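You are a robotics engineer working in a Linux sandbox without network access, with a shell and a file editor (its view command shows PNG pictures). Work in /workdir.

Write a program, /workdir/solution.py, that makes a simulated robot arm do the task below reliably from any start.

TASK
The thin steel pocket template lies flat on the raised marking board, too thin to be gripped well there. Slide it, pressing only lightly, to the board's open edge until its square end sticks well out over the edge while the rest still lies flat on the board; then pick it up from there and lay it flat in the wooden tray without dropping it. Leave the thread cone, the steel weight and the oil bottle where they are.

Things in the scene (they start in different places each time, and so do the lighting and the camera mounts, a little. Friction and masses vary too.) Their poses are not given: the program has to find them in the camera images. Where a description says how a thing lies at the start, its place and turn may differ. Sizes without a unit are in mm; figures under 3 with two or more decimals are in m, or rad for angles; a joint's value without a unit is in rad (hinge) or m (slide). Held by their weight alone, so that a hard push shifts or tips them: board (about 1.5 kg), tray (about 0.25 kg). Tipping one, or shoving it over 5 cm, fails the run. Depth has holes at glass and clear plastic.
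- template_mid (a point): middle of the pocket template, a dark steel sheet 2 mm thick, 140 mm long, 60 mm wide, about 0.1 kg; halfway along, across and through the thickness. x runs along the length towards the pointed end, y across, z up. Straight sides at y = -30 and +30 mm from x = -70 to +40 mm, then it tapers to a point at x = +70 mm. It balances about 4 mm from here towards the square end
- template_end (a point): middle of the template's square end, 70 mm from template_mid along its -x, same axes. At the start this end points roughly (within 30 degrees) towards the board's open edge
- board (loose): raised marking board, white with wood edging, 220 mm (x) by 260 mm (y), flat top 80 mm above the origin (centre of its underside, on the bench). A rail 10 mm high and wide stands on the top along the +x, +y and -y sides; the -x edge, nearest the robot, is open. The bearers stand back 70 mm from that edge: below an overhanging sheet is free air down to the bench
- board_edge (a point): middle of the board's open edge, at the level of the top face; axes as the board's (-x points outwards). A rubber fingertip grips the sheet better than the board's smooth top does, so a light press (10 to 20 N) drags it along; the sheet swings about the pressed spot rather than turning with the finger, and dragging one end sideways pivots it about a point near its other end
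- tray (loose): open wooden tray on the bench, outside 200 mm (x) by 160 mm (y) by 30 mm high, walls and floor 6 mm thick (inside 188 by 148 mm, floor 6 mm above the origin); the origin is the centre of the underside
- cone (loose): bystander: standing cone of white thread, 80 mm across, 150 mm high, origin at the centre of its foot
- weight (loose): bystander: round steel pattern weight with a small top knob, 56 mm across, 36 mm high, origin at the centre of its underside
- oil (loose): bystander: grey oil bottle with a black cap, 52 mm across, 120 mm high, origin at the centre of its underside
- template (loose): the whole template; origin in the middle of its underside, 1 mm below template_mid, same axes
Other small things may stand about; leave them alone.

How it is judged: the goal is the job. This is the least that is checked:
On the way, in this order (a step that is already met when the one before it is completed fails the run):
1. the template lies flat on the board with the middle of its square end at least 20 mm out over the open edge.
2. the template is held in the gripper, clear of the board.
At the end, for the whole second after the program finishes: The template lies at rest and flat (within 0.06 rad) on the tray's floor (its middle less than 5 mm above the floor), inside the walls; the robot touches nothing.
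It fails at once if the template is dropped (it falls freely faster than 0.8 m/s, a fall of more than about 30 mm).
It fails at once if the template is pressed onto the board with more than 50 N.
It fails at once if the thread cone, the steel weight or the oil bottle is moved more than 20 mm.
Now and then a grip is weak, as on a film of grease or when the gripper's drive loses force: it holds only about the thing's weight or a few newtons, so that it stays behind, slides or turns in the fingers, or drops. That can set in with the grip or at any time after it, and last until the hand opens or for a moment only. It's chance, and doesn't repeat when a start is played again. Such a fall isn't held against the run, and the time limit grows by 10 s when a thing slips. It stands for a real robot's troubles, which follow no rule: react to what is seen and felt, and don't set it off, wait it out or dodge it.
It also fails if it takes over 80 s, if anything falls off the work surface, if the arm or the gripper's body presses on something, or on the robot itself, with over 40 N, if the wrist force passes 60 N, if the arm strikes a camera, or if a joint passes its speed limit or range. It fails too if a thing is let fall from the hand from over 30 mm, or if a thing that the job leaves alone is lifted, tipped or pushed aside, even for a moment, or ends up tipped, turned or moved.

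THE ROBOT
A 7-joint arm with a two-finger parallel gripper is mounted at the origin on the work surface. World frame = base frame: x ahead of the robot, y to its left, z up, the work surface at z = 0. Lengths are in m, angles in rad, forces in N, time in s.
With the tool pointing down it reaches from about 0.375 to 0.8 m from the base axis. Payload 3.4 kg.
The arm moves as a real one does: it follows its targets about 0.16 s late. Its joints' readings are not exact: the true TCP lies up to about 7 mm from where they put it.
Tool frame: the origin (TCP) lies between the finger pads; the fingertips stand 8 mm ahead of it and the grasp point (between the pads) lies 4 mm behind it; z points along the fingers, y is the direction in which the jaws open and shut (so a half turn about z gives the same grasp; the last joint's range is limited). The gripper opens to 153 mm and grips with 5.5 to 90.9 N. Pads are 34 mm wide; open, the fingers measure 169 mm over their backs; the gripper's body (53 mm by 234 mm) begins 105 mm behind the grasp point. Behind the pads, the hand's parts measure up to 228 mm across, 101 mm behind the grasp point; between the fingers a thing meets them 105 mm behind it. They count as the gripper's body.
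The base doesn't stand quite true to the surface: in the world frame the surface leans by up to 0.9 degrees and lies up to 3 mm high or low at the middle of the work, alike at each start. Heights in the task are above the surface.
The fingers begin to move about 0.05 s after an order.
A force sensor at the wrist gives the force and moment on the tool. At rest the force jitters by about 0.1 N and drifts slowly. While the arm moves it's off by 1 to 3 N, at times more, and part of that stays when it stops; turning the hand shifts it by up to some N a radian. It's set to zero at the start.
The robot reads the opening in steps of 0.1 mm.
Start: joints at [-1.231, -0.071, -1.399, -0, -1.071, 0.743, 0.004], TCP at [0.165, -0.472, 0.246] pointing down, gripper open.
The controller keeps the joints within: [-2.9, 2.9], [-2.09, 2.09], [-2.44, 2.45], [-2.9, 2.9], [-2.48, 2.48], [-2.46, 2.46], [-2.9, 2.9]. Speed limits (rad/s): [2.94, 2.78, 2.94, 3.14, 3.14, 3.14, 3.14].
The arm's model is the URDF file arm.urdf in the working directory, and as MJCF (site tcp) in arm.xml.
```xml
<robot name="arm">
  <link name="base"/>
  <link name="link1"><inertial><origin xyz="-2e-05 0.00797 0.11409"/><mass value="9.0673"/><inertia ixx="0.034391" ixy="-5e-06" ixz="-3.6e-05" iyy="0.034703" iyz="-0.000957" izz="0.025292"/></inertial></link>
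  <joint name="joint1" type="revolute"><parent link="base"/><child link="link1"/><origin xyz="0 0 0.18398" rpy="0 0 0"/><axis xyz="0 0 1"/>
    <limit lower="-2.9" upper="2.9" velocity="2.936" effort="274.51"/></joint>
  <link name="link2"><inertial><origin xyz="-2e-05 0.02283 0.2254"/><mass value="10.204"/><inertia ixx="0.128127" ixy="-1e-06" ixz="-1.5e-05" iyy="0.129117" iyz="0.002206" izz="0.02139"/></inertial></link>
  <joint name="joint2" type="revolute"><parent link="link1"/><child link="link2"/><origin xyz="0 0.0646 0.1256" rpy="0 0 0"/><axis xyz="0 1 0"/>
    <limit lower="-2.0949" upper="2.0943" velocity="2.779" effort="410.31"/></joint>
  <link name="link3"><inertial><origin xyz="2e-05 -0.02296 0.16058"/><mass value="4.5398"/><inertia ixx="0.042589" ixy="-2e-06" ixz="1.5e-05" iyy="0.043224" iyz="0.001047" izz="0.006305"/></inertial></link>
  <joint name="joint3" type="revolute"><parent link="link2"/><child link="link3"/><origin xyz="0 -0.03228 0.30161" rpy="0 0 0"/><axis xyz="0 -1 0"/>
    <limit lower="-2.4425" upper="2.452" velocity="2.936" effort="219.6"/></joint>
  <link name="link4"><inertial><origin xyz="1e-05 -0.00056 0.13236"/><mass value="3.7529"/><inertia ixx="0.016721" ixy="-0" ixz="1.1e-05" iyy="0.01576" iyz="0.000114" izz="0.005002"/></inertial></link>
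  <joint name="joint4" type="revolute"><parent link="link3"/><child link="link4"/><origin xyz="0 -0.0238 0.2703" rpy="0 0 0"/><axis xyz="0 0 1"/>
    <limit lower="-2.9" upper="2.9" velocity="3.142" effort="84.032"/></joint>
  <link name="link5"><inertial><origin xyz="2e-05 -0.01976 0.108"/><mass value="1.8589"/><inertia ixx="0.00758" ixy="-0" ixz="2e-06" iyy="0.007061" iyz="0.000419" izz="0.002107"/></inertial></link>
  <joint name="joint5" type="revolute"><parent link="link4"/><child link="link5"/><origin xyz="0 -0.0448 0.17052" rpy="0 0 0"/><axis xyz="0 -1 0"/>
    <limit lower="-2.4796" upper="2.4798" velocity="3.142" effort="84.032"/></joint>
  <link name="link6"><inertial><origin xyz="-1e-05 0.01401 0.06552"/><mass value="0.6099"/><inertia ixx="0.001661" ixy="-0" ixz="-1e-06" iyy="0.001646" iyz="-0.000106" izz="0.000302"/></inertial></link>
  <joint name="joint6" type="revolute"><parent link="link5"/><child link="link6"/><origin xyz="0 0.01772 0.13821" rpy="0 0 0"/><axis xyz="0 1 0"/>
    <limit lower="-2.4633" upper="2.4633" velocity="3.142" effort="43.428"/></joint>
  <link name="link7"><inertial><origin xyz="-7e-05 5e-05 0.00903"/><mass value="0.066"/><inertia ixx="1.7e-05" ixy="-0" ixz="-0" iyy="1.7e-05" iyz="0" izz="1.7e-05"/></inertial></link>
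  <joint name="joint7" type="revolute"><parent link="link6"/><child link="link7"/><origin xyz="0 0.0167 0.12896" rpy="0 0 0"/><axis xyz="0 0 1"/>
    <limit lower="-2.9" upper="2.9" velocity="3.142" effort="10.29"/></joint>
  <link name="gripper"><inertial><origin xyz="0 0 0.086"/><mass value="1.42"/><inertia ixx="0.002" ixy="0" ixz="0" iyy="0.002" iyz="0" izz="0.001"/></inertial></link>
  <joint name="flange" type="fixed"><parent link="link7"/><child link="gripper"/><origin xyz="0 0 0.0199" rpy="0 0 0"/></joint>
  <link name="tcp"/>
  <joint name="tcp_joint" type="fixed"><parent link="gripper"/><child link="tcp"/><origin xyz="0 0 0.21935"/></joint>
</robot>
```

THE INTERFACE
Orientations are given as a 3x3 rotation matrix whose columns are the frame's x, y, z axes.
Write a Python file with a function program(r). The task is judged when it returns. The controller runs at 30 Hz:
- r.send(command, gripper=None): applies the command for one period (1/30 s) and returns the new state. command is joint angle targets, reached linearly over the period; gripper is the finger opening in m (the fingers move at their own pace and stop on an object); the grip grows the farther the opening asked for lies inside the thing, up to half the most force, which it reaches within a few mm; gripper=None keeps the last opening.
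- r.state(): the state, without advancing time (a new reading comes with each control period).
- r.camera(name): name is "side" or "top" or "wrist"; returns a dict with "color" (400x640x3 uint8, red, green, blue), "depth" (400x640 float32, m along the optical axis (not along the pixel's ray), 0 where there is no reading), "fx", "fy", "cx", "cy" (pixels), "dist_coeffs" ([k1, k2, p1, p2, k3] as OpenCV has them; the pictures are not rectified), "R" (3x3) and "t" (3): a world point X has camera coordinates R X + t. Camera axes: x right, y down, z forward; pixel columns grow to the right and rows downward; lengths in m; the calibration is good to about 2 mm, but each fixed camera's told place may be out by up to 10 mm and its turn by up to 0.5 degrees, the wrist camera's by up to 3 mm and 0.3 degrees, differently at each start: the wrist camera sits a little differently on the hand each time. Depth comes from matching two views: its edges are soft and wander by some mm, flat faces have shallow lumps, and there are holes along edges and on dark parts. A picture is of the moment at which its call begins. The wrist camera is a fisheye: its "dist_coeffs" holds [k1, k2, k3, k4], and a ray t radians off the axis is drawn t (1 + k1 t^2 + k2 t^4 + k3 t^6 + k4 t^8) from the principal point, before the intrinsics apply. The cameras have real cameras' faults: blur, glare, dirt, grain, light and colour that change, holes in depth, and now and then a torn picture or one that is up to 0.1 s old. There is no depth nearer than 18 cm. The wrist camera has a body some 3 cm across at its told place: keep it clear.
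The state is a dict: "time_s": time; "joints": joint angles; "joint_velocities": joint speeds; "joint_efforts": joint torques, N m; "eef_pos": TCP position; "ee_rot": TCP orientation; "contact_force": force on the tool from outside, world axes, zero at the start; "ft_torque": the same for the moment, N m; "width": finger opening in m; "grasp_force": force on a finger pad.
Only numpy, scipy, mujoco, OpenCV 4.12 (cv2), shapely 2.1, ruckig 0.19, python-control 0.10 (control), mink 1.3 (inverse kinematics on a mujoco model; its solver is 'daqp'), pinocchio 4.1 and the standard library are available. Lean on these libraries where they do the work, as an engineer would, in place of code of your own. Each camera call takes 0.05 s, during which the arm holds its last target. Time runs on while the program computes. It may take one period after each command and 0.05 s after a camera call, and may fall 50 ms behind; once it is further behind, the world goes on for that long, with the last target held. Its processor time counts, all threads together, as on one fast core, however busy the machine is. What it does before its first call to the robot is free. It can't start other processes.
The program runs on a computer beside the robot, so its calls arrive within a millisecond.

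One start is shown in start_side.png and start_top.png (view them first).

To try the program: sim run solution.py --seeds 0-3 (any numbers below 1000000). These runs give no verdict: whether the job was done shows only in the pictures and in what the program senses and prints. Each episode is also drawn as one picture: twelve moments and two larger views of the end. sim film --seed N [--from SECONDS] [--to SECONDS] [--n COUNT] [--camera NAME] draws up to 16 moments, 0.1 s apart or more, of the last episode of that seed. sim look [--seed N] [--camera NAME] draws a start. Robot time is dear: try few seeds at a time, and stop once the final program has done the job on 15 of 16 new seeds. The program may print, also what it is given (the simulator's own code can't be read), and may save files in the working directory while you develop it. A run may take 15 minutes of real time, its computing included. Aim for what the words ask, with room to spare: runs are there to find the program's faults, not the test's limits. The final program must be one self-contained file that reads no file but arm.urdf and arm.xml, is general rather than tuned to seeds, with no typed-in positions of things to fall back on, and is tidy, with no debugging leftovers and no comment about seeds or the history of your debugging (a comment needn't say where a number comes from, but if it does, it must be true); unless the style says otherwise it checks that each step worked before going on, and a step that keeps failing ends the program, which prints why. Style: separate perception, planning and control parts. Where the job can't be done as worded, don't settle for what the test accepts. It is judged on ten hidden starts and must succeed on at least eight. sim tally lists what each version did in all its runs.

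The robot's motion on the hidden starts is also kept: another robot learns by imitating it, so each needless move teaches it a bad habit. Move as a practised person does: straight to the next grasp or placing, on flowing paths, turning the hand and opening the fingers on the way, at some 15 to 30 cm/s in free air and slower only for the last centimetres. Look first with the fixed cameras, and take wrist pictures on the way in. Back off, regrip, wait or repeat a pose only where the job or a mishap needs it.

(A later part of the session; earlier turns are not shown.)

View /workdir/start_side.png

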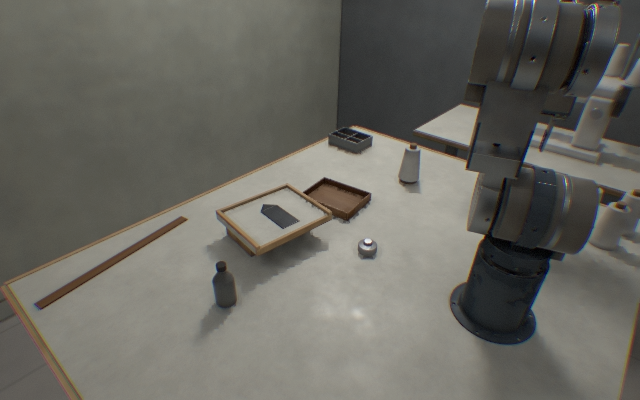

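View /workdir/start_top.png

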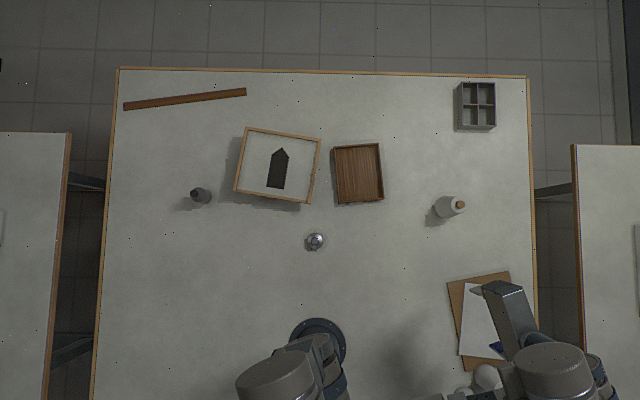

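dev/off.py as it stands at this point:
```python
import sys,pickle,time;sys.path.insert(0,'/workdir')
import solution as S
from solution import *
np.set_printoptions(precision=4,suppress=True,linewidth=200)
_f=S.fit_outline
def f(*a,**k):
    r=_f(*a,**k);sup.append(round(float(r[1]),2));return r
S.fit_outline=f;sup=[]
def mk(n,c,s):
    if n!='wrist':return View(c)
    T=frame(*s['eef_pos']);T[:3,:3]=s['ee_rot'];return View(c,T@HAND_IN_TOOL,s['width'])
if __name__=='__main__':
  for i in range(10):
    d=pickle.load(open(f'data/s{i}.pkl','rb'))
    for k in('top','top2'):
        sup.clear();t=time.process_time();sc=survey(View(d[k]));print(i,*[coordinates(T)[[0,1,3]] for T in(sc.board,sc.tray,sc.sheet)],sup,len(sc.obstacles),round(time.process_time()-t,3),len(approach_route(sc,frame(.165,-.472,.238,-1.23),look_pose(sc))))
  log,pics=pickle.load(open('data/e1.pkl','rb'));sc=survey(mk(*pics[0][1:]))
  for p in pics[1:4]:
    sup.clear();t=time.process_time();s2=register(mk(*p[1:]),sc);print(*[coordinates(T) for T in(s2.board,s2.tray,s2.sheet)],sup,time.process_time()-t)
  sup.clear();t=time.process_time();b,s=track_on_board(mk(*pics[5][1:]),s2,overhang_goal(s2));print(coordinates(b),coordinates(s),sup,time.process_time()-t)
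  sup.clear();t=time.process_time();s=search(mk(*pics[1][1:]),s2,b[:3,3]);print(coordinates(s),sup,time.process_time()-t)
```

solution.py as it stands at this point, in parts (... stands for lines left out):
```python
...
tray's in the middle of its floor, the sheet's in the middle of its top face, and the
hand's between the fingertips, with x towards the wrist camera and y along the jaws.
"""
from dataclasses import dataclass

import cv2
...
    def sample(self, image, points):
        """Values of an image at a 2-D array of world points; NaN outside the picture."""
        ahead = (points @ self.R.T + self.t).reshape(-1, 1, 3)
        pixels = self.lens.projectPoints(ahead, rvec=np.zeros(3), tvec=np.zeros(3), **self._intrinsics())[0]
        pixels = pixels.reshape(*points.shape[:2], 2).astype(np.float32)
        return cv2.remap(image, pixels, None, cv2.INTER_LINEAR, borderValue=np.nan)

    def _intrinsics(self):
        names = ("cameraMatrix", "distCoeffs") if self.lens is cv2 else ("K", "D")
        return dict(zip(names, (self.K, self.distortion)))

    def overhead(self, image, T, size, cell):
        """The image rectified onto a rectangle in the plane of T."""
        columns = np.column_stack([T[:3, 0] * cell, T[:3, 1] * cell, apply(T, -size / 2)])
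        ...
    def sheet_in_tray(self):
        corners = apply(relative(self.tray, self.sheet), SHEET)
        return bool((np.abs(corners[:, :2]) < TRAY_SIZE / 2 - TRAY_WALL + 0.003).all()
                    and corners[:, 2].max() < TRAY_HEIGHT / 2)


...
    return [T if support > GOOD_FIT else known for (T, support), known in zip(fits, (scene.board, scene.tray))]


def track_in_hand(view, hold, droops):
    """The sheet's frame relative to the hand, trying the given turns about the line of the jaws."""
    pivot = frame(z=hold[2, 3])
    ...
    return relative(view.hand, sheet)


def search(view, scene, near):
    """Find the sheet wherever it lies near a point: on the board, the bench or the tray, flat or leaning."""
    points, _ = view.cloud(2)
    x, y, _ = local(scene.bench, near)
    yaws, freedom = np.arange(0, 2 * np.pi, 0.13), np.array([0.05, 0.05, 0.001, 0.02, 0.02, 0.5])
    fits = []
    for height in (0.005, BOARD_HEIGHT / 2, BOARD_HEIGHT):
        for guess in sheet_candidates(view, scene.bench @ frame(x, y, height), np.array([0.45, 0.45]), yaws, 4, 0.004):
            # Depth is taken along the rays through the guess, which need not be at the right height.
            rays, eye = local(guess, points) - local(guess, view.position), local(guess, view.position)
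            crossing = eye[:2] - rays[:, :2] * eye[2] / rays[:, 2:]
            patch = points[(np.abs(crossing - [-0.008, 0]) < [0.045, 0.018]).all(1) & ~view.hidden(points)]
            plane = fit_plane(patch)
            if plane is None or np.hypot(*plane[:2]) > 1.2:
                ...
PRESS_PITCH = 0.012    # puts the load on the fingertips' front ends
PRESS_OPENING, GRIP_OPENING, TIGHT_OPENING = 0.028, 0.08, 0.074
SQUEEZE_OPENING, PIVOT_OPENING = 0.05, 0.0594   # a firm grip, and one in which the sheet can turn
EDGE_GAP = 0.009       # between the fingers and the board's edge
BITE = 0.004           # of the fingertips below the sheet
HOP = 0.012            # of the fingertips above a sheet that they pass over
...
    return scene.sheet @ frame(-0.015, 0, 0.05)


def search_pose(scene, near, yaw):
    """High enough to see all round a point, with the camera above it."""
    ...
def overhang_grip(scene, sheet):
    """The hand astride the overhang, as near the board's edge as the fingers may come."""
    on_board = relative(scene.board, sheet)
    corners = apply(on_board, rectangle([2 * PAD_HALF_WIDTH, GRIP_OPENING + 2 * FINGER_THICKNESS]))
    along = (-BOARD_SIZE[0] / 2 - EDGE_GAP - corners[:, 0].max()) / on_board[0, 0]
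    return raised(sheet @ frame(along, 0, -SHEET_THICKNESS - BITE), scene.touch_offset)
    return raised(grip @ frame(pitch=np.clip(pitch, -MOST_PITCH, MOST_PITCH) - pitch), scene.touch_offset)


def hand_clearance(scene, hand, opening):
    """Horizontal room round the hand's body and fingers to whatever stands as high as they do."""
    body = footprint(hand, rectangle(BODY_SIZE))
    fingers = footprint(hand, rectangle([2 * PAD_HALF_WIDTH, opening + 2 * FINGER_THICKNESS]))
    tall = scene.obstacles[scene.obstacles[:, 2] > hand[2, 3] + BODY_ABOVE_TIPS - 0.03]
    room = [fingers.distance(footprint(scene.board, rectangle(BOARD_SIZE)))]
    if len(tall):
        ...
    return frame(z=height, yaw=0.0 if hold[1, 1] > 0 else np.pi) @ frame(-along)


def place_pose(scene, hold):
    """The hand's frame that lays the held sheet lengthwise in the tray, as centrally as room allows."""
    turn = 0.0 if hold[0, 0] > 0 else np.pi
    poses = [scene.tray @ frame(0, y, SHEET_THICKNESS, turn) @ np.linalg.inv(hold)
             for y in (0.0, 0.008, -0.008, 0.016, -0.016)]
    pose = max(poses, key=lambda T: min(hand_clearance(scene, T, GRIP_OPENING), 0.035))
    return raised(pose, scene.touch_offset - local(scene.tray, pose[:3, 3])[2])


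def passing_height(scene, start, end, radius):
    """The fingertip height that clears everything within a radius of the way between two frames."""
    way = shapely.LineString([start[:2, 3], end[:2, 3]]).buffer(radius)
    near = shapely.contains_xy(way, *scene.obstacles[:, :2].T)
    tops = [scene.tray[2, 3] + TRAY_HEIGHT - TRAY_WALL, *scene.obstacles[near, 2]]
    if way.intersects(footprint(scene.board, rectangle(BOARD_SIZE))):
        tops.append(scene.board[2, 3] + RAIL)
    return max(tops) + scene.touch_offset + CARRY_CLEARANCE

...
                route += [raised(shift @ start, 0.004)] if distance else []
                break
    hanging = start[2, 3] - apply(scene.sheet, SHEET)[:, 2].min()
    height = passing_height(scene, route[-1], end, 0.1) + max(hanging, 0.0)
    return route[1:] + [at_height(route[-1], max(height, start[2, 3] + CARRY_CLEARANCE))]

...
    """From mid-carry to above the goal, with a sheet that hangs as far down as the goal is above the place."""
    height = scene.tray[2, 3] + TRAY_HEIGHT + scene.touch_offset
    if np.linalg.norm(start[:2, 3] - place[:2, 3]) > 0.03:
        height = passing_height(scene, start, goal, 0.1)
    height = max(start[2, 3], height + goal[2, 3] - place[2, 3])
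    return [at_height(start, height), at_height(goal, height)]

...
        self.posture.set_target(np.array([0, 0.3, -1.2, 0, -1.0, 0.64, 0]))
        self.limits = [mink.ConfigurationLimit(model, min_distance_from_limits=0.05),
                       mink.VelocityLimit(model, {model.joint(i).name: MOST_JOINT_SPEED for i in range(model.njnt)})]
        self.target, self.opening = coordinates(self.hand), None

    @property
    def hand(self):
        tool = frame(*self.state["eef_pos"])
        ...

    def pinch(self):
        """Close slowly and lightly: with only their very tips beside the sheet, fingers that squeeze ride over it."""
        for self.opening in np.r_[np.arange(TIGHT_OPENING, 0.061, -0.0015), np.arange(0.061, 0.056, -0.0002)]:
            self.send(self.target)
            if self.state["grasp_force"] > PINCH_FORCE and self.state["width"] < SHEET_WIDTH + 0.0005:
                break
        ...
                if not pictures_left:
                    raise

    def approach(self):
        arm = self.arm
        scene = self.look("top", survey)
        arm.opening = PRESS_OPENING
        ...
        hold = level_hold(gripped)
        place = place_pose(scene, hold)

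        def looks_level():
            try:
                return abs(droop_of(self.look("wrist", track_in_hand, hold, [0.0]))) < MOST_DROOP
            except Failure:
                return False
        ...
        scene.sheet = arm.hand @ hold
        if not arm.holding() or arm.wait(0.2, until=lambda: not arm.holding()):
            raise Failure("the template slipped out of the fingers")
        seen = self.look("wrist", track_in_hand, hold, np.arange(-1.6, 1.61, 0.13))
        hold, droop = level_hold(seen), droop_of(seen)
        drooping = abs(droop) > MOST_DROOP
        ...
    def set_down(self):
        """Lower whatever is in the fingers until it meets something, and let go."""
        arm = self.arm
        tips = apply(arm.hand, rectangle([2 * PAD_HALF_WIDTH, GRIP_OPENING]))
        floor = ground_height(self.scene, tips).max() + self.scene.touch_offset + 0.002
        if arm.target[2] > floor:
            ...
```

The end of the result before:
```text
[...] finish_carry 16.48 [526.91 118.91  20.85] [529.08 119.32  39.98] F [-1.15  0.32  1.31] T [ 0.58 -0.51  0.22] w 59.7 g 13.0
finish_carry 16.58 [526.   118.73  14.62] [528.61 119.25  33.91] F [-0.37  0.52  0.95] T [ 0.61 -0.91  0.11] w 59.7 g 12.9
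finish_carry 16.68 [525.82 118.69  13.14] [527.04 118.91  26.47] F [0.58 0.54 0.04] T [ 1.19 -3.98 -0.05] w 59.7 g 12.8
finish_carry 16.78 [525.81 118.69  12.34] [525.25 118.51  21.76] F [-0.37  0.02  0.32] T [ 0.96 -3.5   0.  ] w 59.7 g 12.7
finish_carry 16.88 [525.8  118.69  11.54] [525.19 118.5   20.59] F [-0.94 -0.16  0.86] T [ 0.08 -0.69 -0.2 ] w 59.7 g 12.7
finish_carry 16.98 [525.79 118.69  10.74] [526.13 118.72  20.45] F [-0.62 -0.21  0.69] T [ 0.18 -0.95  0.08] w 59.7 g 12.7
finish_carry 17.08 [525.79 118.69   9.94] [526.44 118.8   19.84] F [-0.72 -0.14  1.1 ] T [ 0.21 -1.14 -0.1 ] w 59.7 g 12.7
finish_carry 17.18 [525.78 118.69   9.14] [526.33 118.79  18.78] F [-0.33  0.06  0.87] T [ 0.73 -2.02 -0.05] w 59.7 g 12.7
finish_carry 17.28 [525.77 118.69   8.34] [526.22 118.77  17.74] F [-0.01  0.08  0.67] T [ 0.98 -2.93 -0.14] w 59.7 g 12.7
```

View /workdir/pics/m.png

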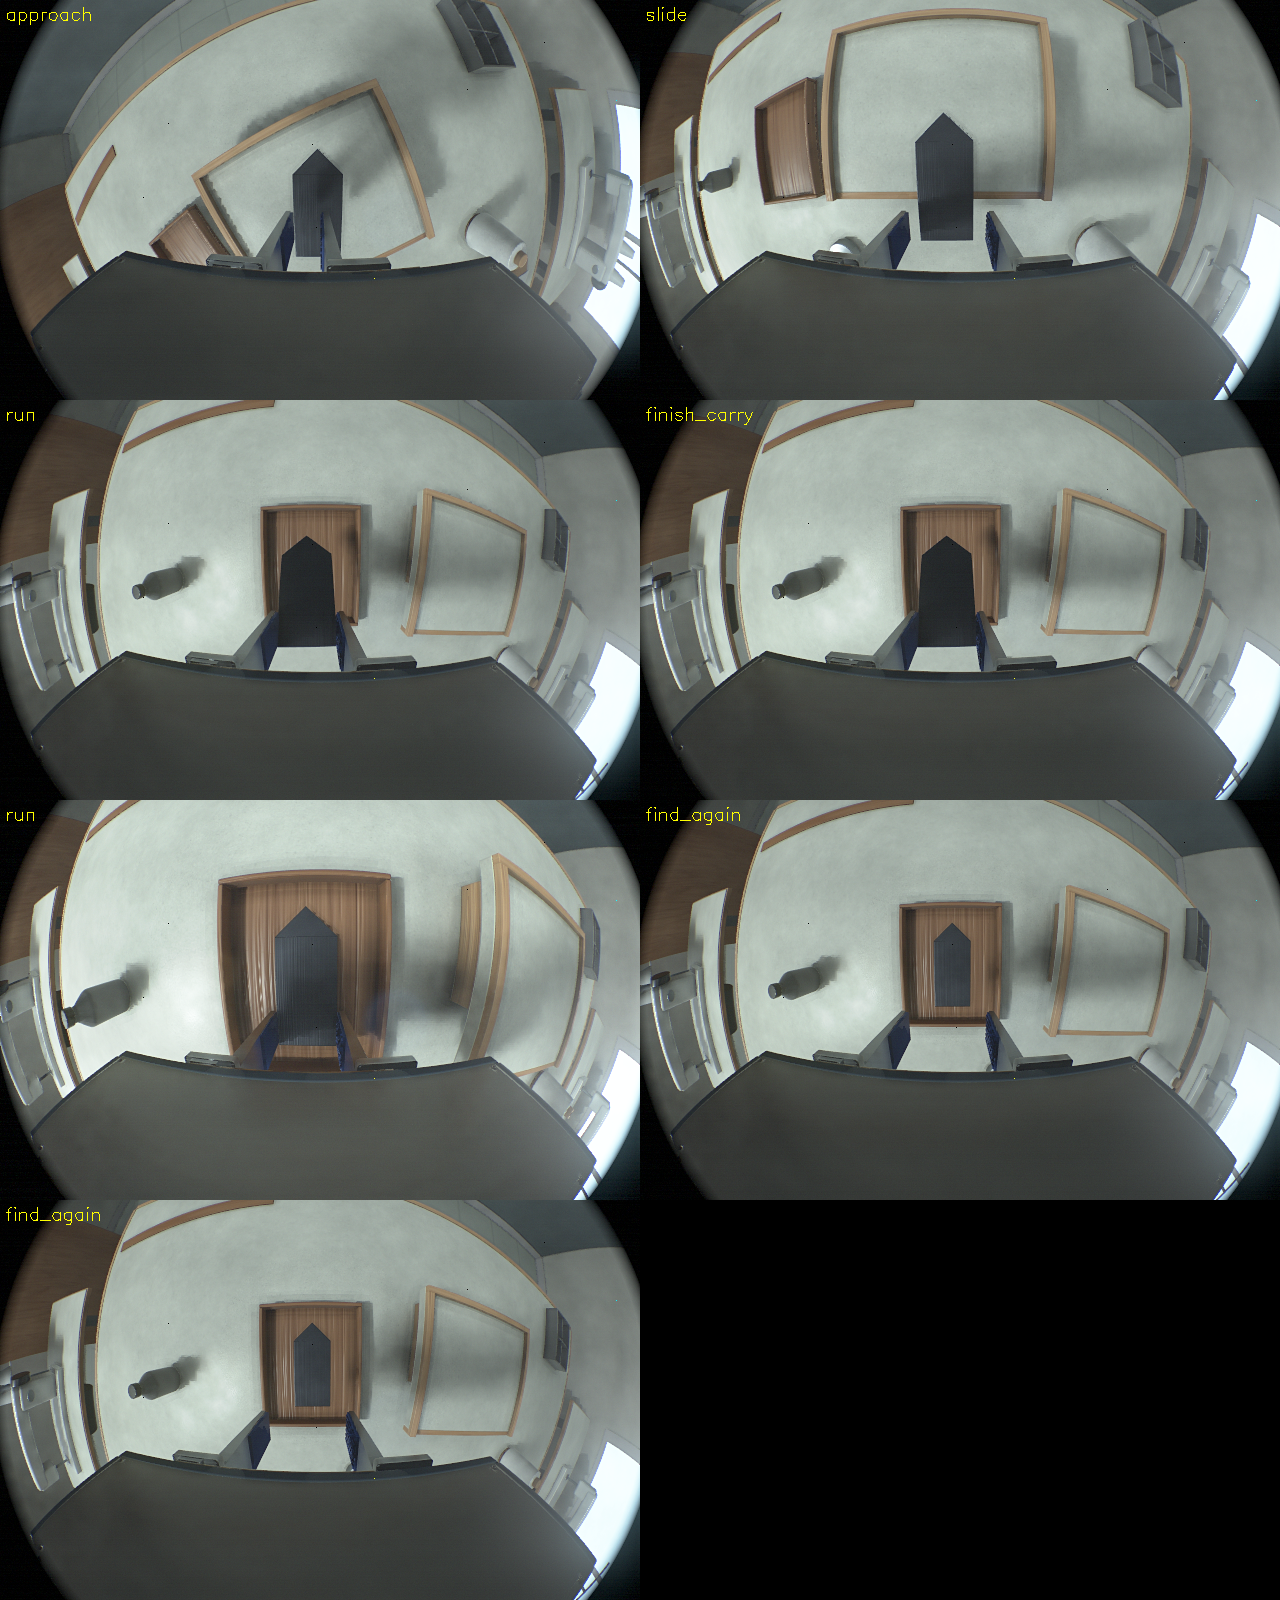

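```bash
cd /workdir; cat > dev/clr.py <<'E'
from off import *
for i in range(10):
    d=pickle.load(open(f'data/s{i}.pkl','rb'));sc=survey(View(d['top']));o=sc.obstacles;t=o[(o[:,2]>.09)&(o[:,0]>.35)&(abs(o[:,1])<.55)]
    h=frame(.047,0,.006);t0=time.process_time();p=place_pose(sc,h);dt=time.process_time()-t0
    body=footprint(p,rectangle(BODY_SIZE)).distance(shapely.multipoints(t[:,:2]))
    print(i,np.median(t[t[:,1]>0],0)[:2],np.median(t[t[:,1]<0],0)[:2],'tray',sc.tray[:2,3],'body',round(body,3),'clr',round(hand_clearance(sc,p,.08),3),coordinates(relative(sc.tray,p@h))[[1,3]],round(dt,4))
E
python dev/clr.py
```

```text
0 [0.5082 0.4122] [ 0.5253 -0.4025] tray [ 0.5817 -0.1222] body 0.149 clr 0.135 [ 0. -0.] 0.013
1 [0.5176 0.3829] [ 0.4953 -0.4339] tray [0.6525 0.2024] body 0.079 clr 0.079 [ 0. -0.] 0.001
2 [0.5557 0.3977] [ 0.564  -0.3714] tray [ 0.567  -0.1941] body 0.063 clr 0.063 [0. 0.] 0.0129
3 [0.5308 0.4335] [ 0.4655 -0.4046] tray [0.5386 0.1589] body 0.132 clr 0.132 [-0.  0.] 0.0009
4 [0.5657 0.4742] [ 0.5711 -0.3898] tray [ 0.5714 -0.1659] body 0.101 clr 0.1 [0. 0.] 0.0128
5 [0.5708 0.4084] [ 0.5021 -0.4196] tray [0.6473 0.1168] body 0.14 clr 0.073 [0. 0.] 0.0009
6 [0.5455 0.4638] [ 0.4951 -0.4595] tray [ 0.6197 -0.1165] body 0.217 clr 0.098 [-0. -0.] 0.0009
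7 [0.4749 0.3949] [ 0.5115 -0.4315] tray [0.6125 0.18  ] body 0.099 clr 0.09 [ 0. -0.] 0.001
8 [0.4432 0.4523] [ 0.4706 -0.4542] tray [ 0.6342 -0.2119] body 0.139 clr 0.139 [0. 0.] 0.013
9 [0.5156 0.4125] [ 0.4655 -0.4215] tray [0.5871 0.1389] body 0.158 clr 0.1 [0. 0.] 0.001
```

```bash
cd /workdir; python - <<'E'
exec(open('dev/ed.py').read())
between("def place_pose","def passing_height",'''def place_pose(scene, hold):
    """The hand's frame that lays the held sheet lengthwise in the tray, as centrally as room allows."""
    inside = footprint(scene.tray, rectangle(TRAY_SIZE - 2 * TRAY_WALL - 0.016))
    turn = 0.0 if hold[0, 0] > 0 else np.pi
    best, most = None, -1.0
    for yaw, y in itertools.product((0.0, 0.2, -0.2), (0.0, 0.008, -0.008, 0.016, -0.016)):
        pose = scene.tray @ frame(0, y, SHEET_THICKNESS, turn + yaw) @ np.linalg.inv(hold)
        room = hand_clearance(scene, pose)
        if best is None or (room > most and inside.contains(footprint(pose, OPEN_FINGERS))):
            best, most = pose, room
        if most > 0.035:
            break
    return raised(best, scene.touch_offset - local(scene.tray, best[:3, 3])[2])


''')
rep("from dataclasses import","import itertools\nfrom dataclasses import")
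rep("def hand_clearance(scene, hand, opening):","def hand_clearance(scene, hand):")
rep("    fingers = footprint(hand, rectangle([2 * PAD_HALF_WIDTH, opening + 2 * FINGER_THICKNESS]))\n","    fingers = footprint(hand, OPEN_FINGERS)\n")
rep("apply(on_board, rectangle([2 * PAD_HALF_WIDTH, GRIP_OPENING + 2 * FINGER_THICKNESS]))","apply(on_board, OPEN_FINGERS)")
rep("apply(arm.hand, rectangle([2 * PAD_HALF_WIDTH, GRIP_OPENING]))","apply(arm.hand, OPEN_FINGERS)")
rep("EDGE_GAP = 0.009","OPEN_FINGERS = rectangle([2 * PAD_HALF_WIDTH, GRIP_OPENING + 2 * FINGER_THICKNESS])\nEDGE_GAP = 0.009")
between("def track_in_hand","def search",'''def track_in_hand(view, hold):
    """The sheet's frame relative to the hand, even if it has turned about the line of the jaws."""
    pivot = frame(z=hold[2, 3])
    for droops in ([0.0], np.arange(-1.6, 1.61, 0.13)):
        guesses = [view.hand @ pivot @ frame(pitch=droop) @ relative(pivot, hold) for droop in droops]
        sheet, support = max((fit_sheet(view, T, 0.01, FREE) for T in guesses), key=lambda fit: fit[1])
        if support > SURE_FIT:
            return relative(view.hand, sheet)
    raise Failure("the template is not to be seen between the fingers")


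''')
rep('''        def looks_level():
            try:
                return abs(droop_of(self.look("wrist", track_in_hand, hold, [0.0]))) < MOST_DROOP
            except Failure:
                return False
''','''        def looks_level():
            return abs(droop_of(self.look_at_hold(hold))) < MOST_DROOP
''')
rep('''self.look("wrist", track_in_hand, hold, np.arange(-1.6, 1.61, 0.13))''',"self.look_at_hold(hold)")
rep('''    def approach(self):
''','''    def look_at_hold(self, hold):
        """How the sheet sits in the fingers. If pictures cannot tell, the force guard is left to do so."""
        try:
            return self.look("wrist", track_in_hand, hold)
        except Failure:
            return hold

    def approach(self):
        """Survey the bench from above, move in over the sheet and measure it from the wrist."""
''')
rep("and corners[:, 2].max() < TRAY_HEIGHT / 2)","and corners[:, 2].max() < TRAY_HEIGHT / 2 and tilt_between(self.tray, self.sheet) < 0.04)")
rep("passing_height(scene, route[-1], end, 0.1)","passing_height(scene, route[-1], end, 0.12)")
rep("passing_height(scene, start, goal, 0.1)\n","passing_height(scene, start, goal, 0.12)\n")
rep("            patch = points[(np.abs(crossing - [-0.008, 0]) < [0.045, 0.018]).all(1) & ~view.hidden(points)]","            patch = points[(np.abs(crossing - [-0.008, 0]) < [0.045, 0.018]).all(1)]")
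rep("    points, _ = view.cloud(2)\n","    points, _ = view.cloud(2)\n    points = points[~view.hidden(points)]\n")
rep("            rays, eye = local(guess, points) - local(guess, view.position), local(guess, view.position)\n","            eye = local(guess, view.position)\n            rays = local(guess, points) - eye\n")
rep('''        pixels = self.lens.projectPoints(ahead, rvec=np.zeros(3), tvec=np.zeros(3), **self._intrinsics())[0]''','''        pixels = self.lens.projectPoints(ahead, np.zeros(3), np.zeros(3), self.K, self.distortion)[0]''')
between("    def _intrinsics","    def overhead","")
rep("        for self.opening in np.r_[np.arange(TIGHT_OPENING, 0.061, -0.0015), np.arange(0.061, 0.056, -0.0002)]:\n","        for opening in np.r_[np.arange(TIGHT_OPENING, 0.061, -0.0015), np.arange(0.061, 0.056, -0.0002)]:\n            self.opening = opening\n")
rep("        self.target, self.opening = coordinates(self.hand), None\n","        self.target, self.opening = coordinates(self.hand), None\n        self.unloaded = self.force   # the force reading just before the latest touch\n")
rep('''        pressed = relative''','x') if False else None
save()
E
python dev/off.py | tail -5 | cut -c1-200; python dev/clr.py | head -3; python -m pyflakes solution.py; awk 'length>120' solution.py; sed -n '/^# -* planning/,$p' solution.py
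```

```text
9 [ 0.6486 -0.1394  0.1186] [0.5871 0.1389 0.2027] [ 0.6472 -0.1404 -0.3282] [1.0, 0.97, 1.0, 0.52] 475 0.254 1
9 [ 0.6486 -0.1394  0.1195] [0.5868 0.1385 0.2086] [ 0.6471 -0.1405 -0.3305] [1.0, 0.97, 0.98, 0.5] 457 0.255 1
[ 0.6032  0.1583  0.0836 -0.06    0.0123  0.0034] [ 0.6208 -0.1206  0.0083 -0.0923  0.0124  0.003 ] [ 0.5897  0.123   0.0857 -0.4977  0.0126 -0.0021] [1.0, 1.0] 0.04654356700000051
[ 0.6032  0.1584  0.0841 -0.0603  0.0108  0.004 ] [ 0.6208 -0.1204  0.0086 -0.0927  0.0109  0.0036] [ 0.5899  0.1232  0.086  -0.5009  0.0114 -0.001 ] [1.0, 1.0] 0.046236233000000126
[ 0.6033  0.1586  0.0842 -0.0591  0.012   0.0041] [ 0.6212 -0.1202  0.0087 -0.0914  0.0121  0.0037] [ 0.5901  0.1233  0.0862 -0.5016  0.0126 -0.0014] [1.0, 1.0] 0.032603144000000306
                     for y in np.linspace(SHEET_WIDTH / 2, TIGHT_OPENING / 2 + FINGER_THICKNESS, 4) for side in (-1, 1)])
# ---------------------------------------------------------------- planning

OVERHANG, ENOUGH_OVERHANG = 0.05, 0.04   # the sheet would tip off at 0.066
PRESS_AT = 0.027       # along the sheet: near its point the press stays over the board's bearers
PRESS_PITCH = 0.012    # puts the load on the fingertips' front ends
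PRESS_OPENING, GRIP_OPENING, TIGHT_OPENING = 0.028, 0.08, 0.074
SQUEEZE_OPENING, PIVOT_OPENING = 0.05, 0.0594   # a firm grip, and one in which the sheet can turn
OPEN_FINGERS = rectangle([2 * PAD_HALF_WIDTH, GRIP_OPENING + 2 * FINGER_THICKNESS])
EDGE_GAP = 0.009       # between the fingers and the board's edge
BITE = 0.004           # of the fingertips below the sheet
HOP = 0.012            # of the fingertips above a sheet that they pass over
CARRY_CLEARANCE = 0.02
MOST_PITCH = 0.3       # rad, of the hand; more would fold the elbow to its limit near the base
MOST_DROOP = 0.1       # rad, of a sheet that still counts as level in the fingers


def look_pose(scene):
    """On the way in to the press, where the fingers leave most of the sheet in view."""
    return scene.sheet @ frame(-0.015, 0, 0.05)


def search_pose(scene, near, yaw):
    """High enough to see all round a point, with the camera above it."""
    pose = frame(*near[:2], scene.board[2, 3] + 0.07, yaw) @ frame(-0.05)
    return at_height(pose, max(pose[2, 3], passing_height(scene, pose, pose, 0.08)))


def press_pose(scene):
    return raised(scene.sheet @ frame(PRESS_AT, pitch=PRESS_PITCH), scene.touch_offset)


def overhang_goal(scene):
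    """The sheet square to the open edge and out over it, straight ahead of the pressed spot."""
    y = local(scene.board, apply(scene.sheet, [PRESS_AT, 0.0]))[1]
    room = BOARD_SIZE[1] / 2 - RAIL - SHEET_WIDTH / 2 - 0.02
    return scene.board @ frame(SHEET_HALF_LENGTH - OVERHANG - BOARD_SIZE[0] / 2, np.clip(y, -room, room),
                               SHEET_THICKNESS)


def overhang_grip(scene, sheet):
    """The hand astride the overhang, as near the board's edge as the fingers may come."""
    on_board = relative(scene.board, sheet)
    corners = apply(on_board, OPEN_FINGERS)
    along = (-BOARD_SIZE[0] / 2 - EDGE_GAP - corners[:, 0].max()) / on_board[0, 0]
    return raised(sheet @ frame(along, 0, -SHEET_THICKNESS - BITE), scene.touch_offset)


def skew(scene):
    return abs(heading(relative(scene.board, scene.sheet)))


def ready_to_grip(scene):
    """Whether the overhang is long and straight enough for most of each pad to bear on it."""
    if not scene.sheet_on_board() or scene.overhang() < ENOUGH_OVERHANG or skew(scene) > 0.6:
        return False
    return relative(scene.sheet, overhang_grip(scene, scene.sheet))[0, 3] > 0.008 - SHEET_HALF_LENGTH


def ground_height(scene, points, margin=0.004):
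    """Height of the highest known thing at, or within a margin of, each point."""
    on_board, on_tray = local(scene.board, points), local(scene.tray, points)
    height = np.zeros(len(points))
    in_tray = (TRAY_SIZE / 2 - np.abs(on_tray[:, :2])).min(1)
    height[in_tray > -margin] = TRAY_HEIGHT
    height[in_tray > TRAY_WALL + margin] = TRAY_WALL
    over_board = (BOARD_SIZE / 2 - np.abs(on_board[:, :2])).min(1) > -margin
    to_rail = np.minimum(BOARD_SIZE[0] / 2 - on_board[:, 0], BOARD_SIZE[1] / 2 - np.abs(on_board[:, 1]))
    height[over_board] = BOARD_HEIGHT + RAIL * (to_rail[over_board] < RAIL + margin)
    height += points[:, 2] - on_board[:, 2] - BOARD_HEIGHT
    near = np.linalg.norm(points[:, None, :2] - scene.obstacles[:, :2], axis=2) < 0.008 + margin
    return np.maximum(height, np.where(near, scene.obstacles[:, 2], -1.0).max(1, initial=-1.0))


def fallen_grip(scene):
    """The hand astride a fallen sheet, where the fingertips get lowest, and near its balance point."""
    sheet = scene.sheet
    tips = np.array([[x, side * y, -SHEET_THICKNESS] for x in np.linspace(-1, 1, 7) * PAD_HALF_WIDTH
                     for y in np.linspace(SHEET_WIDTH / 2, TIGHT_OPENING / 2 + FINGER_THICKNESS, 4) for side in (-1, 1)])
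    options = []
    for along in np.arange(-0.064, 0.03, 0.004):
        points = apply(sheet @ frame(along), tips)
        room = min((points[:, 2] - ground_height(scene, points)).min(), BITE)
        options.append((room - 0.05 * abs(along - SHEET_BALANCE), room, along))
    _, room, along = max(options)
    if room < -0.004:
        raise Failure("there is no room for the fingers beside the fallen template")
    turn = np.pi * (abs(wrap(heading(sheet) - np.arctan2(sheet[1, 3], sheet[0, 3]))) > np.pi / 2)
    grip = sheet @ frame(along, 0, -SHEET_THICKNESS - max(room, 0.0), turn)
    pitch = coordinates(grip)[4]
    return raised(grip @ frame(pitch=np.clip(pitch, -MOST_PITCH, MOST_PITCH) - pitch), scene.touch_offset)


def hand_clearance(scene, hand):
    """Horizontal room round the hand's body and fingers to whatever stands as high as they do."""
    body = footprint(hand, rectangle(BODY_SIZE))
    fingers = footprint(hand, OPEN_FINGERS)
    tall = scene.obstacles[scene.obstacles[:, 2] > hand[2, 3] + BODY_ABOVE_TIPS - 0.03]
    room = [fingers.distance(footprint(scene.board, rectangle(BOARD_SIZE)))]
    if len(tall):
        room.append(body.distance(shapely.multipoints(tall[:, :2])))
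    return min(room)


def droop_of(hold):
    """How far a held sheet has turned about the line of the jaws; positive with its forward end down."""
    return np.arctan2(hold[0, 2], hold[2, 2])


def level_hold(hold):
    """Where a held sheet would be if it were centred between the pads and level."""
    along = local(hold, np.array([0, 0, BITE + SHEET_THICKNESS]))[0]
    height = np.clip(apply(hold, [along, 0.0])[2], SHEET_THICKNESS, 0.02)
    return frame(z=height, yaw=0.0 if hold[1, 1] > 0 else np.pi) @ frame(-along)


def place_pose(scene, hold):
    """The hand's frame that lays the held sheet lengthwise in the tray, as centrally as room allows."""
    inside = footprint(scene.tray, rectangle(TRAY_SIZE - 2 * TRAY_WALL - 0.016))
    turn = 0.0 if hold[0, 0] > 0 else np.pi
    best, most = None, -1.0
    for yaw, y in itertools.product((0.0, 0.2, -0.2), (0.0, 0.008, -0.008, 0.016, -0.016)):
        pose = scene.tray @ frame(0, y, SHEET_THICKNESS, turn + yaw) @ np.linalg.inv(hold)
        room = hand_clearance(scene, pose)
        if best is None or (room > most and inside.contains(footprint(pose, OPEN_FINGERS))):
            best, most = pose, room
        if most > 0.035:
            break
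    return raised(best, scene.touch_offset - local(scene.tray, best[:3, 3])[2])


def passing_height(scene, start, end, radius):
    """The fingertip height that clears everything within a radius of the way between two frames."""
    way = shapely.LineString([start[:2, 3], end[:2, 3]]).buffer(radius)
    near = shapely.contains_xy(way, *scene.obstacles[:, :2].T)
    tops = [scene.tray[2, 3] + TRAY_HEIGHT - TRAY_WALL, *scene.obstacles[near, 2]]
    if way.intersects(footprint(scene.board, rectangle(BOARD_SIZE))):
        tops.append(scene.board[2, 3] + RAIL)
    return max(tops) + scene.touch_offset + CARRY_CLEARANCE


def lift_route(scene, start, end):
    """Up to a height at which the sheet clears everything, first drawing it out if it is under the board."""
    route = [start]
    board = footprint(scene.board, rectangle(BOARD_SIZE))
    if local(scene.board, start[:3, 3])[2] < -0.02:
        nearest, hand = np.array(shapely.shortest_line(board, shapely.Point(start[:2, 3])).coords)
        outward = (hand - nearest) / max(np.linalg.norm(hand - nearest), 1e-6)
        for distance in np.arange(0, 0.15, 0.01):
            shift = frame(*(outward * distance))
            if footprint(shift @ scene.sheet, SHEET).distance(board) > 0.008:
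                route += [raised(shift @ start, 0.004)] if distance else []
                break
    hanging = start[2, 3] - apply(scene.sheet, SHEET)[:, 2].min()
    height = passing_height(scene, route[-1], end, 0.12) + max(hanging, 0.0)
    return route[1:] + [at_height(route[-1], max(height, start[2, 3] + CARRY_CLEARANCE))]


def laying_arc(place, hold, droop):
    """Hand frames that bring a drooping sheet level by pivoting it on its lower end, which stays put."""
    reach = hold[0, 3] + np.copysign(SHEET_HALF_LENGTH, droop)
    return [place @ frame(reach * (1 - np.cos(angle)), 0, reach * np.sin(angle))
            for angle in np.linspace(droop, 0, 2 + int(abs(droop) / 0.25))[:-1]]


def crossing_route(scene, start, place, goal):
    """From mid-carry to above the goal, with a sheet that hangs as far down as the goal is above the place."""
    height = scene.tray[2, 3] + TRAY_HEIGHT + scene.touch_offset
    if np.linalg.norm(start[:2, 3] - place[:2, 3]) > 0.03:
        height = passing_height(scene, start, goal, 0.12)
    height = max(start[2, 3], height + goal[2, 3] - place[2, 3])
    return [at_height(start, height), at_height(goal, height)]


def approach_route(scene, start, goal):
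    """Straight to the goal, unless the hand has to stay high until it is past something tall."""
    a, b = coordinates(start), coordinates(goal)
    for share in np.linspace(0.95, 0.3, 14):
        via = frame(*(a + share * (b - a)))
        near = np.linalg.norm(scene.obstacles[:, :2] - via[:2, 3], axis=1) < 0.1
        if near.any() and scene.obstacles[near, 2].max() + 0.04 > via[2, 3]:
            return [at_height(via, max(a[2], passing_height(scene, start, via, 0.1) + 0.02)), goal]
    return [goal]


# ---------------------------------------------------------------- control

PERIOD = 1 / 30
FAST, DESCENT, NEAR, SLOW, CREEP = 0.28, 0.17, 0.1, 0.05, 0.008   # m/s
PRESS_FORCE, TOUCH_FORCE, BUMP_FORCE, PINCH_FORCE = 9.0, 3.0, 8.0, 9.0   # N
ARM_STIFFNESS = 8e3                                      # N/m, vertically at the fingertips
MOST_JOINT_SPEED = 2.0
CREEP_FROM = 0.006
HAND_IN_TOOL = frame(z=TIP_AHEAD_OF_TCP) @ np.diag([-1.0, 1.0, -1.0, 1.0])


@dataclass
class Leg:
    """A straight move, which the next leg joins once only `blend` of it is left."""
    goal: np.ndarray
    speed: float = FAST
    blend: float = 0.0


def sample_legs(start, legs):
    """Hand coordinates for each control period, and the index of the period in which each leg ends."""
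    moves, ends, begin, origin = [], [], 0, start
    for leg in legs:
        change = coordinates(leg.goal) - origin
        change[3:] = wrap(change[3:])
        length = max(np.linalg.norm(change[:3]), 0.2 * np.linalg.norm(change[3:]), 1e-4)
        request, profile = ruckig.InputParameter(1), ruckig.Trajectory(1)
        request.target_position, request.max_velocity = [length], [leg.speed]
        request.max_acceleration, request.max_jerk = [0.8], [6.0]
        ruckig.Ruckig(1).calculate(request, profile)
        times = np.arange(1, np.ceil(profile.duration / PERIOD) + 1) * PERIOD
        covered = np.array([profile.at_time(min(t, profile.duration))[0][0] for t in times])
        moves.append((begin, np.outer(np.diff(covered, prepend=0.0) / length, change)))
        ends.append(begin + len(times) - 1)
        begin += min(len(times), 1 + np.searchsorted(covered, length - leg.blend))
        origin = origin + change
    steps = np.zeros((max(ends) + 1, 6))
    for begin, move in moves:
        steps[begin:begin + len(move)] += move
    return start + np.cumsum(steps, 0), ends


class Arm:
    """Cartesian motion of the hand, guarded by the wrist's force sensor."""

    def __init__(self, robot):
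        model = mujoco.MjModel.from_xml_path("arm.xml")
        self.robot, self.state = robot, robot.state()
        self.configuration = mink.Configuration(model, np.array(self.state["joints"], float))
        self.reach = mink.FrameTask("tcp", "site", position_cost=1.0, orientation_cost=0.5)
        self.posture = mink.PostureTask(model, [0, 0.002, 0.002, 0.02, 0.002, 0.002, 0])
        self.posture.set_target(np.array([0, 0.3, -1.2, 0, -1.0, 0.64, 0]))
        self.limits = [mink.ConfigurationLimit(model, min_distance_from_limits=0.05),
                       mink.VelocityLimit(model, {model.joint(i).name: MOST_JOINT_SPEED for i in range(model.njnt)})]
        self.target, self.opening = coordinates(self.hand), None
        self.unloaded = self.force   # the force reading just before the latest touch

    @property
    def hand(self):
        tool = frame(*self.state["eef_pos"])
        tool[:3, :3] = self.state["ee_rot"]
        return tool @ HAND_IN_TOOL

    @property
    def commanded(self):
        return frame(*self.target)

    @property
    def force(self):
        return np.array(self.state["contact_force"])

    def holding(self):
        return abs(self.state["width"] - SHEET_WIDTH) < 0.005 and self.state["grasp_force"] > 0.3

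    def view(self, name):
        self.state = self.robot.state()
        shot = self.robot.camera(name)
        return View(shot, self.hand, self.state["width"]) if name == "wrist" else View(shot)

    def send(self, target):
        self.target = np.array(target)
        self.reach.set_target(mink.SE3.from_matrix(self.commanded @ np.linalg.inv(HAND_IN_TOOL)))
        for _ in range(2):
            velocity = mink.solve_ik(self.configuration, [self.reach, self.posture], PERIOD / 2, "daqp",
                                     damping=1e-4, limits=self.limits)
            self.configuration.integrate_inplace(velocity, PERIOD / 2)
        self.state = self.robot.send(self.configuration.q, self.opening)

    def wait(self, seconds, until=lambda: False):
        for _ in range(round(seconds / PERIOD)):
            self.send(self.target)
            if until():
                return True
        return False

    def move(self, legs, stop=lambda: False, after=None):
        """Follow the legs; returns False if stop(), or a check in after = {leg: check}, cuts that short."""
        path, ends = sample_legs(self.target, legs)
        checks = {ends[leg]: check for leg, check in (after or {}).items()}
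        for index, target in enumerate(path):
            self.send(target)
            if stop() or (index in checks and not checks[index]()):
                return False
        return True

    def touch_down(self, legs, goal, force, overshoot=0.01, stop=lambda: False, after=None):
        """Follow the legs and then creep down onto a surface at the goal, to rest on it with a force.

        Returns whether the surface was met there.
        """
        free = [self.force]
        touched = bumped = False

        def done():
            nonlocal touched, bumped
            self.unloaded = np.median(free[-8:], axis=0)
            free.append(self.force)
            change = self.force - self.unloaded
            touched = change[2] > TOUCH_FORCE and np.linalg.norm(self.hand[:3, 3] - goal[:3, 3]) < 2 * CREEP_FROM
            bumped = np.linalg.norm(change) > BUMP_FORCE
            return touched or bumped or stop()

        creep = [Leg(goal @ frame(z=CREEP_FROM), DESCENT, 0.001), Leg(goal @ frame(z=-overshoot), CREEP)]
        self.move(legs + creep, done, after)
        if touched:
            self.target[2] = self.hand[2, 3] - force / ARM_STIFFNESS
        elif bumped:
            self.target = coordinates(self.hand)
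        return touched

    def unload(self):
        """Rise just off a touched surface, so that the opening fingers do not drag it along."""
        self.target[2] += 0.0015
        for period in range(20):
            self.send(self.target + [0, 0, 0.0002 * (period > 3), 0, 0, 0])
            if self.force[2] - self.unloaded[2] < 1.0:
                return

    def guard(self):
        """A stop condition for move() that is met when the hand bumps into something."""
        rest = self.force
        return lambda: np.linalg.norm(self.force - rest) > BUMP_FORCE

    def drag(self, goal):
        """Move along the touched surface with a steady press; returns False if the contact goes wrong."""
        path, _ = sample_legs(self.target, [Leg(goal, NEAR)])
        depth = 0.0
        for target in [*path, *[path[-1]] * 4]:
            load = self.force - self.unloaded
            if np.linalg.norm(load) > 3 * PRESS_FORCE:
                return False
            depth += np.clip(5 * (PRESS_FORCE - load[2]) / ARM_STIFFNESS, -0.01, 0.004) * PERIOD
            self.send(target - [0, 0, depth, 0, 0, 0])
        return True

    def open(self, opening):
        """Order an opening without waiting for it; as a check in move(), it always passes."""
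        self.opening = opening
        return True

    def grip(self):
        self.opening = SQUEEZE_OPENING
        self.wait(1.0, until=lambda: self.state["grasp_force"] > 25 or self.state["width"] < SHEET_WIDTH - 0.006)
        self.wait(0.07)
        if not self.holding():
            raise Failure("the fingers closed without gripping the template")

    def pinch(self):
        """Close slowly and lightly: with only their very tips beside the sheet, fingers that squeeze ride over it."""
        for opening in np.r_[np.arange(TIGHT_OPENING, 0.061, -0.0015), np.arange(0.061, 0.056, -0.0002)]:
            self.opening = opening
            self.send(self.target)
            if self.state["grasp_force"] > PINCH_FORCE and self.state["width"] < SHEET_WIDTH + 0.0005:
                break
        self.wait(0.1)
        if not self.holding():
            raise Failure("the fingers closed without gripping the template")

    def release(self):
        self.opening = GRIP_OPENING
        self.wait(1.0, until=lambda: self.state["width"] > SHEET_WIDTH + 0.008)


# ---------------------------------------------------------------- the job

MOST_STEPS, LAST_START = 10, 65.0   # no step is begun after this many, or after this time


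class Job:
    def __init__(self, robot):
        self.arm, self.scene = Arm(robot), None

    def look(self, camera, interpret, *args):
        """Interpret a picture, taking another if it is spoilt."""
        for pictures_left in (2, 1, 0):
            try:
                return interpret(self.arm.view(camera), *args)
            except Failure:
                if not pictures_left:
                    raise

    def look_at_hold(self, hold):
        """How the sheet sits in the fingers. If pictures cannot tell, the force guard is left to do so."""
        try:
            return self.look("wrist", track_in_hand, hold)
        except Failure:
            return hold

    def approach(self):
        """Survey the bench from above, move in over the sheet and measure it from the wrist."""
        arm = self.arm
        scene = self.look("top", survey)
        arm.opening = PRESS_OPENING
        arm.move([Leg(T, FAST, 0.05) for T in approach_route(scene, arm.commanded, look_pose(scene))])
        arm.wait(0.1)
        try:
            self.scene = self.look("wrist", register, scene)
        except Failure as failure:
            print(f"Looking from farther back, as {failure}.")
            arm.move([Leg(look_pose(scene) @ frame(-0.06, 0, 0.05))])
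            arm.wait(0.2)
            self.scene = self.look("wrist", register, scene)

    def slide(self):
        """Draw the sheet out over the edge and bring the open fingers above the overhang."""
        arm, scene = self.arm, self.scene
        arm.opening = PRESS_OPENING
        press = press_pose(scene)
        if not arm.touch_down([Leg(raised(press, HOP + 0.004), FAST, 0.012)], press, PRESS_FORCE):
            raise Failure("the fingertips did not meet the template where it was seen")
        goal = overhang_goal(scene)
        if not arm.drag(goal @ relative(scene.sheet, arm.commanded)):
            raise Failure("the template caught on something while it was slid")
        scene.sheet = goal
        scene.touch_offset = local(goal, arm.hand[:3, 3])[2] - PAD_HALF_WIDTH * PRESS_PITCH

        above = raised(overhang_grip(scene, goal), BITE + SHEET_THICKNESS + HOP)
        arm.move([Leg(raised(arm.commanded, HOP), NEAR, 0.003), Leg(above)], after={0: lambda: arm.open(GRIP_OPENING)})
        arm.wait(0.1)
        scene.board, scene.sheet = self.look("wrist", track_on_board, scene, goal)
        print(f"The square end is {1000 * scene.overhang():.0f} mm out over the edge, {skew(scene):.2f} rad askew.")

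    def pick_from_edge(self):
        arm = self.arm
        grip = overhang_grip(self.scene, self.scene.sheet)
        arm.opening = GRIP_OPENING
        if not arm.move([Leg(raised(grip, BITE + SHEET_THICKNESS + HOP), FAST, 0.004), Leg(grip, SLOW)], arm.guard()):
            raise Failure("the fingers bumped into something beside the overhang")
        arm.wait(0.1)
        arm.grip()

    def pick_fallen(self):
        arm = self.arm
        grip = fallen_grip(self.scene)
        arm.opening = TIGHT_OPENING
        above = grip @ frame(z=0.03)
        over = at_height(above, max(above[2, 3], passing_height(self.scene, arm.commanded, above, 0.06)))
        arm.touch_down([Leg(over, FAST, 0.01), Leg(above, DESCENT, 0.01)], grip, 0.0, overshoot=0.003)
        if local(grip, arm.hand[:3, 3])[2] > 0.005:
            raise Failure("the fingers did not get down beside the fallen template")
        arm.pinch()
        arm.unload()

    def carry(self):
        """Take the gripped sheet to the tray and lay it on the floor, watching that it stays level."""
        arm, scene = self.arm, self.scene
        picked_at = arm.commanded
        gripped = relative(raised(arm.hand, -scene.touch_offset), scene.sheet)
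        hold = level_hold(gripped)
        place = place_pose(scene, hold)

        def looks_level():
            return abs(droop_of(self.look_at_hold(hold))) < MOST_DROOP

        legs = [Leg(T, NEAR, 0.01) for T in lift_route(scene, picked_at, place)]
        legs.append(Leg(at_height(place, legs[-1].goal[2, 3]), FAST, 0.03))
        checks = {len(legs) - 2: looks_level, len(legs) - 1: looks_level}
        if not arm.touch_down(legs, place, 0.0, stop=lambda: not arm.holding(), after=checks):
            hold = self.finish_carry(hold, picked_at if abs(droop_of(gripped)) < MOST_DROOP / 2 else None)
        arm.unload()
        arm.release()
        x, y, _, yaw, _, _ = coordinates(relative(scene.tray, arm.hand @ hold))
        scene.sheet = scene.tray @ frame(x, y, SHEET_THICKNESS, yaw)
        arm.move([Leg(raised(arm.commanded, 0.07))])
        arm.wait(0.1)
        scene.tray, scene.sheet = self.look("wrist", track_in_tray, scene)

    def finish_carry(self, hold, back):
        """Deal with whatever cut a carry short; returns the hold in which the sheet reached the tray.

        A sheet that turns just as it is lifted is put back where it was gripped, if that is given.
        """
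        arm, scene = self.arm, self.scene
        scene.sheet = arm.hand @ hold
        if not arm.holding() or arm.wait(0.2, until=lambda: not arm.holding()):
            raise Failure("the template slipped out of the fingers")
        seen = self.look_at_hold(hold)
        hold, droop = level_hold(seen), droop_of(seen)
        drooping = abs(droop) > MOST_DROOP
        if drooping and back is not None and np.linalg.norm(arm.hand[:2, 3] - back[:2, 3]) < 0.03:
            arm.opening = PIVOT_OPENING
            arm.move([Leg(at_height(back, arm.target[2]), NEAR, 0.005), Leg(back, SLOW)], arm.guard())
            arm.wait(0.15)
            arm.release()
            raise Failure("the template turned in the fingers and was put back")

        print(f"The template hangs {droop:.2f} rad from level in the fingers; laying it down accordingly.")
        place = place_pose(scene, hold)
        arc = laying_arc(place, hold, droop) if drooping else []
        legs = [Leg(T, DESCENT, 0.005) for T in crossing_route(scene, arm.commanded, place, arc[0] if arc else place)]
        loosen = {len(legs): lambda: arm.open(PIVOT_OPENING)} if arc else None
        legs += [Leg(T, SLOW, 0.004) for T in arc]
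        if not arm.touch_down(legs, place, 0.0, after=loosen):
            scene.sheet = arm.hand @ hold
            raise Failure("the template could not be laid down level")
        return hold

    def find_again(self):
        """After a mishap: rise, open the fingers and see where the sheet, the board and the tray are."""
        arm, scene = self.arm, self.scene
        if arm.holding():
            self.set_down()
        near, yaw = scene.sheet[:3, 3], arm.target[3]
        for shift in ((0, 0), (-0.1, 0), (0, 0.12), (0, -0.12)):
            pose = search_pose(scene, near + [*shift, 0], yaw)
            arm.move([Leg(at_height(arm.commanded, max(pose[2, 3], arm.target[2])), DESCENT, 0.02), Leg(pose)],
                     after={0: lambda: arm.open(GRIP_OPENING)})
            arm.wait(0.25)
            try:
                scene.board, scene.tray = self.look("wrist", track_fixtures, scene)
                scene.sheet = self.look("wrist", search, scene, near + [*shift, 0])
                return
            except Failure as failure:
                reason = failure
        raise reason

    def set_down(self):
        """Lower whatever is in the fingers until it meets something, and let go."""
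        arm = self.arm
        tips = apply(arm.hand, OPEN_FINGERS)
        floor = ground_height(self.scene, tips).max() + self.scene.touch_offset + 0.002
        if arm.target[2] > floor:
            arm.move([Leg(at_height(arm.commanded, floor), SLOW / 2)], arm.guard())
            arm.target = coordinates(arm.hand)
        arm.release()

    def run(self):
        self.approach()
        scene, reason = self.scene, "the template would not stay far enough out over the edge"
        for _ in range(MOST_STEPS):
            try:
                if ready_to_grip(scene):
                    self.pick_from_edge()
                    self.carry()
                elif scene.sheet_on_board() and skew(scene) < 1.0:
                    self.slide()
                else:
                    self.pick_fallen()
                    self.carry()
            except Failure as failure:
                reason = str(failure)
                print(f"Looking again, as {reason}.")
                self.find_again()
            if scene.sheet_in_tray():
                print("The template lies flat in the tray.")
                return
            if self.arm.state["time_s"] > LAST_START:
                break
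        raise Failure(f"too many attempts; at the last, {reason}")


def program(r):
    try:
        Job(r).run()
    except Failure as failure:
        print(f"Stopped: {failure}.")
Traceback (most recent call last):
  File "/workdir/dev/off.py", line 20, in <module>
    sup.clear();t=time.process_time();b,s=track_on_board(mk(*pics[5][1:]),s2,overhang_goal(s2));print(coordinates(b),coordinates(s),sup,time.process_time()-t)
                                          ~~~~~~~~~~~~~~^^^^^^^^^^^^^^^^^^^^^^^^^^^^^^^^^^^^^^^
  File "/workdir/solution.py", line 364, in track_on_board
    raise Failure("the template is not where it was slid to")
solution.Failure: the template is not where it was slid to
Traceback (most recent call last):
  File "/workdir/dev/clr.py", line 6, in <module>
    print(i,np.median(t[t[:,1]>0],0)[:2],np.median(t[t[:,1]<0],0)[:2],'tray',sc.tray[:2,3],'body',round(body,3),'clr',round(hand_clearance(sc,p,.08),3),coordinates(relative(sc.tray,p@h))[[1,3]],round(dt,4))
                                                                                                                            ~~~~~~~~~~~~~~^^^^^^^^^^
TypeError: hand_clearance() takes 2 positional arguments but 3 were given
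```

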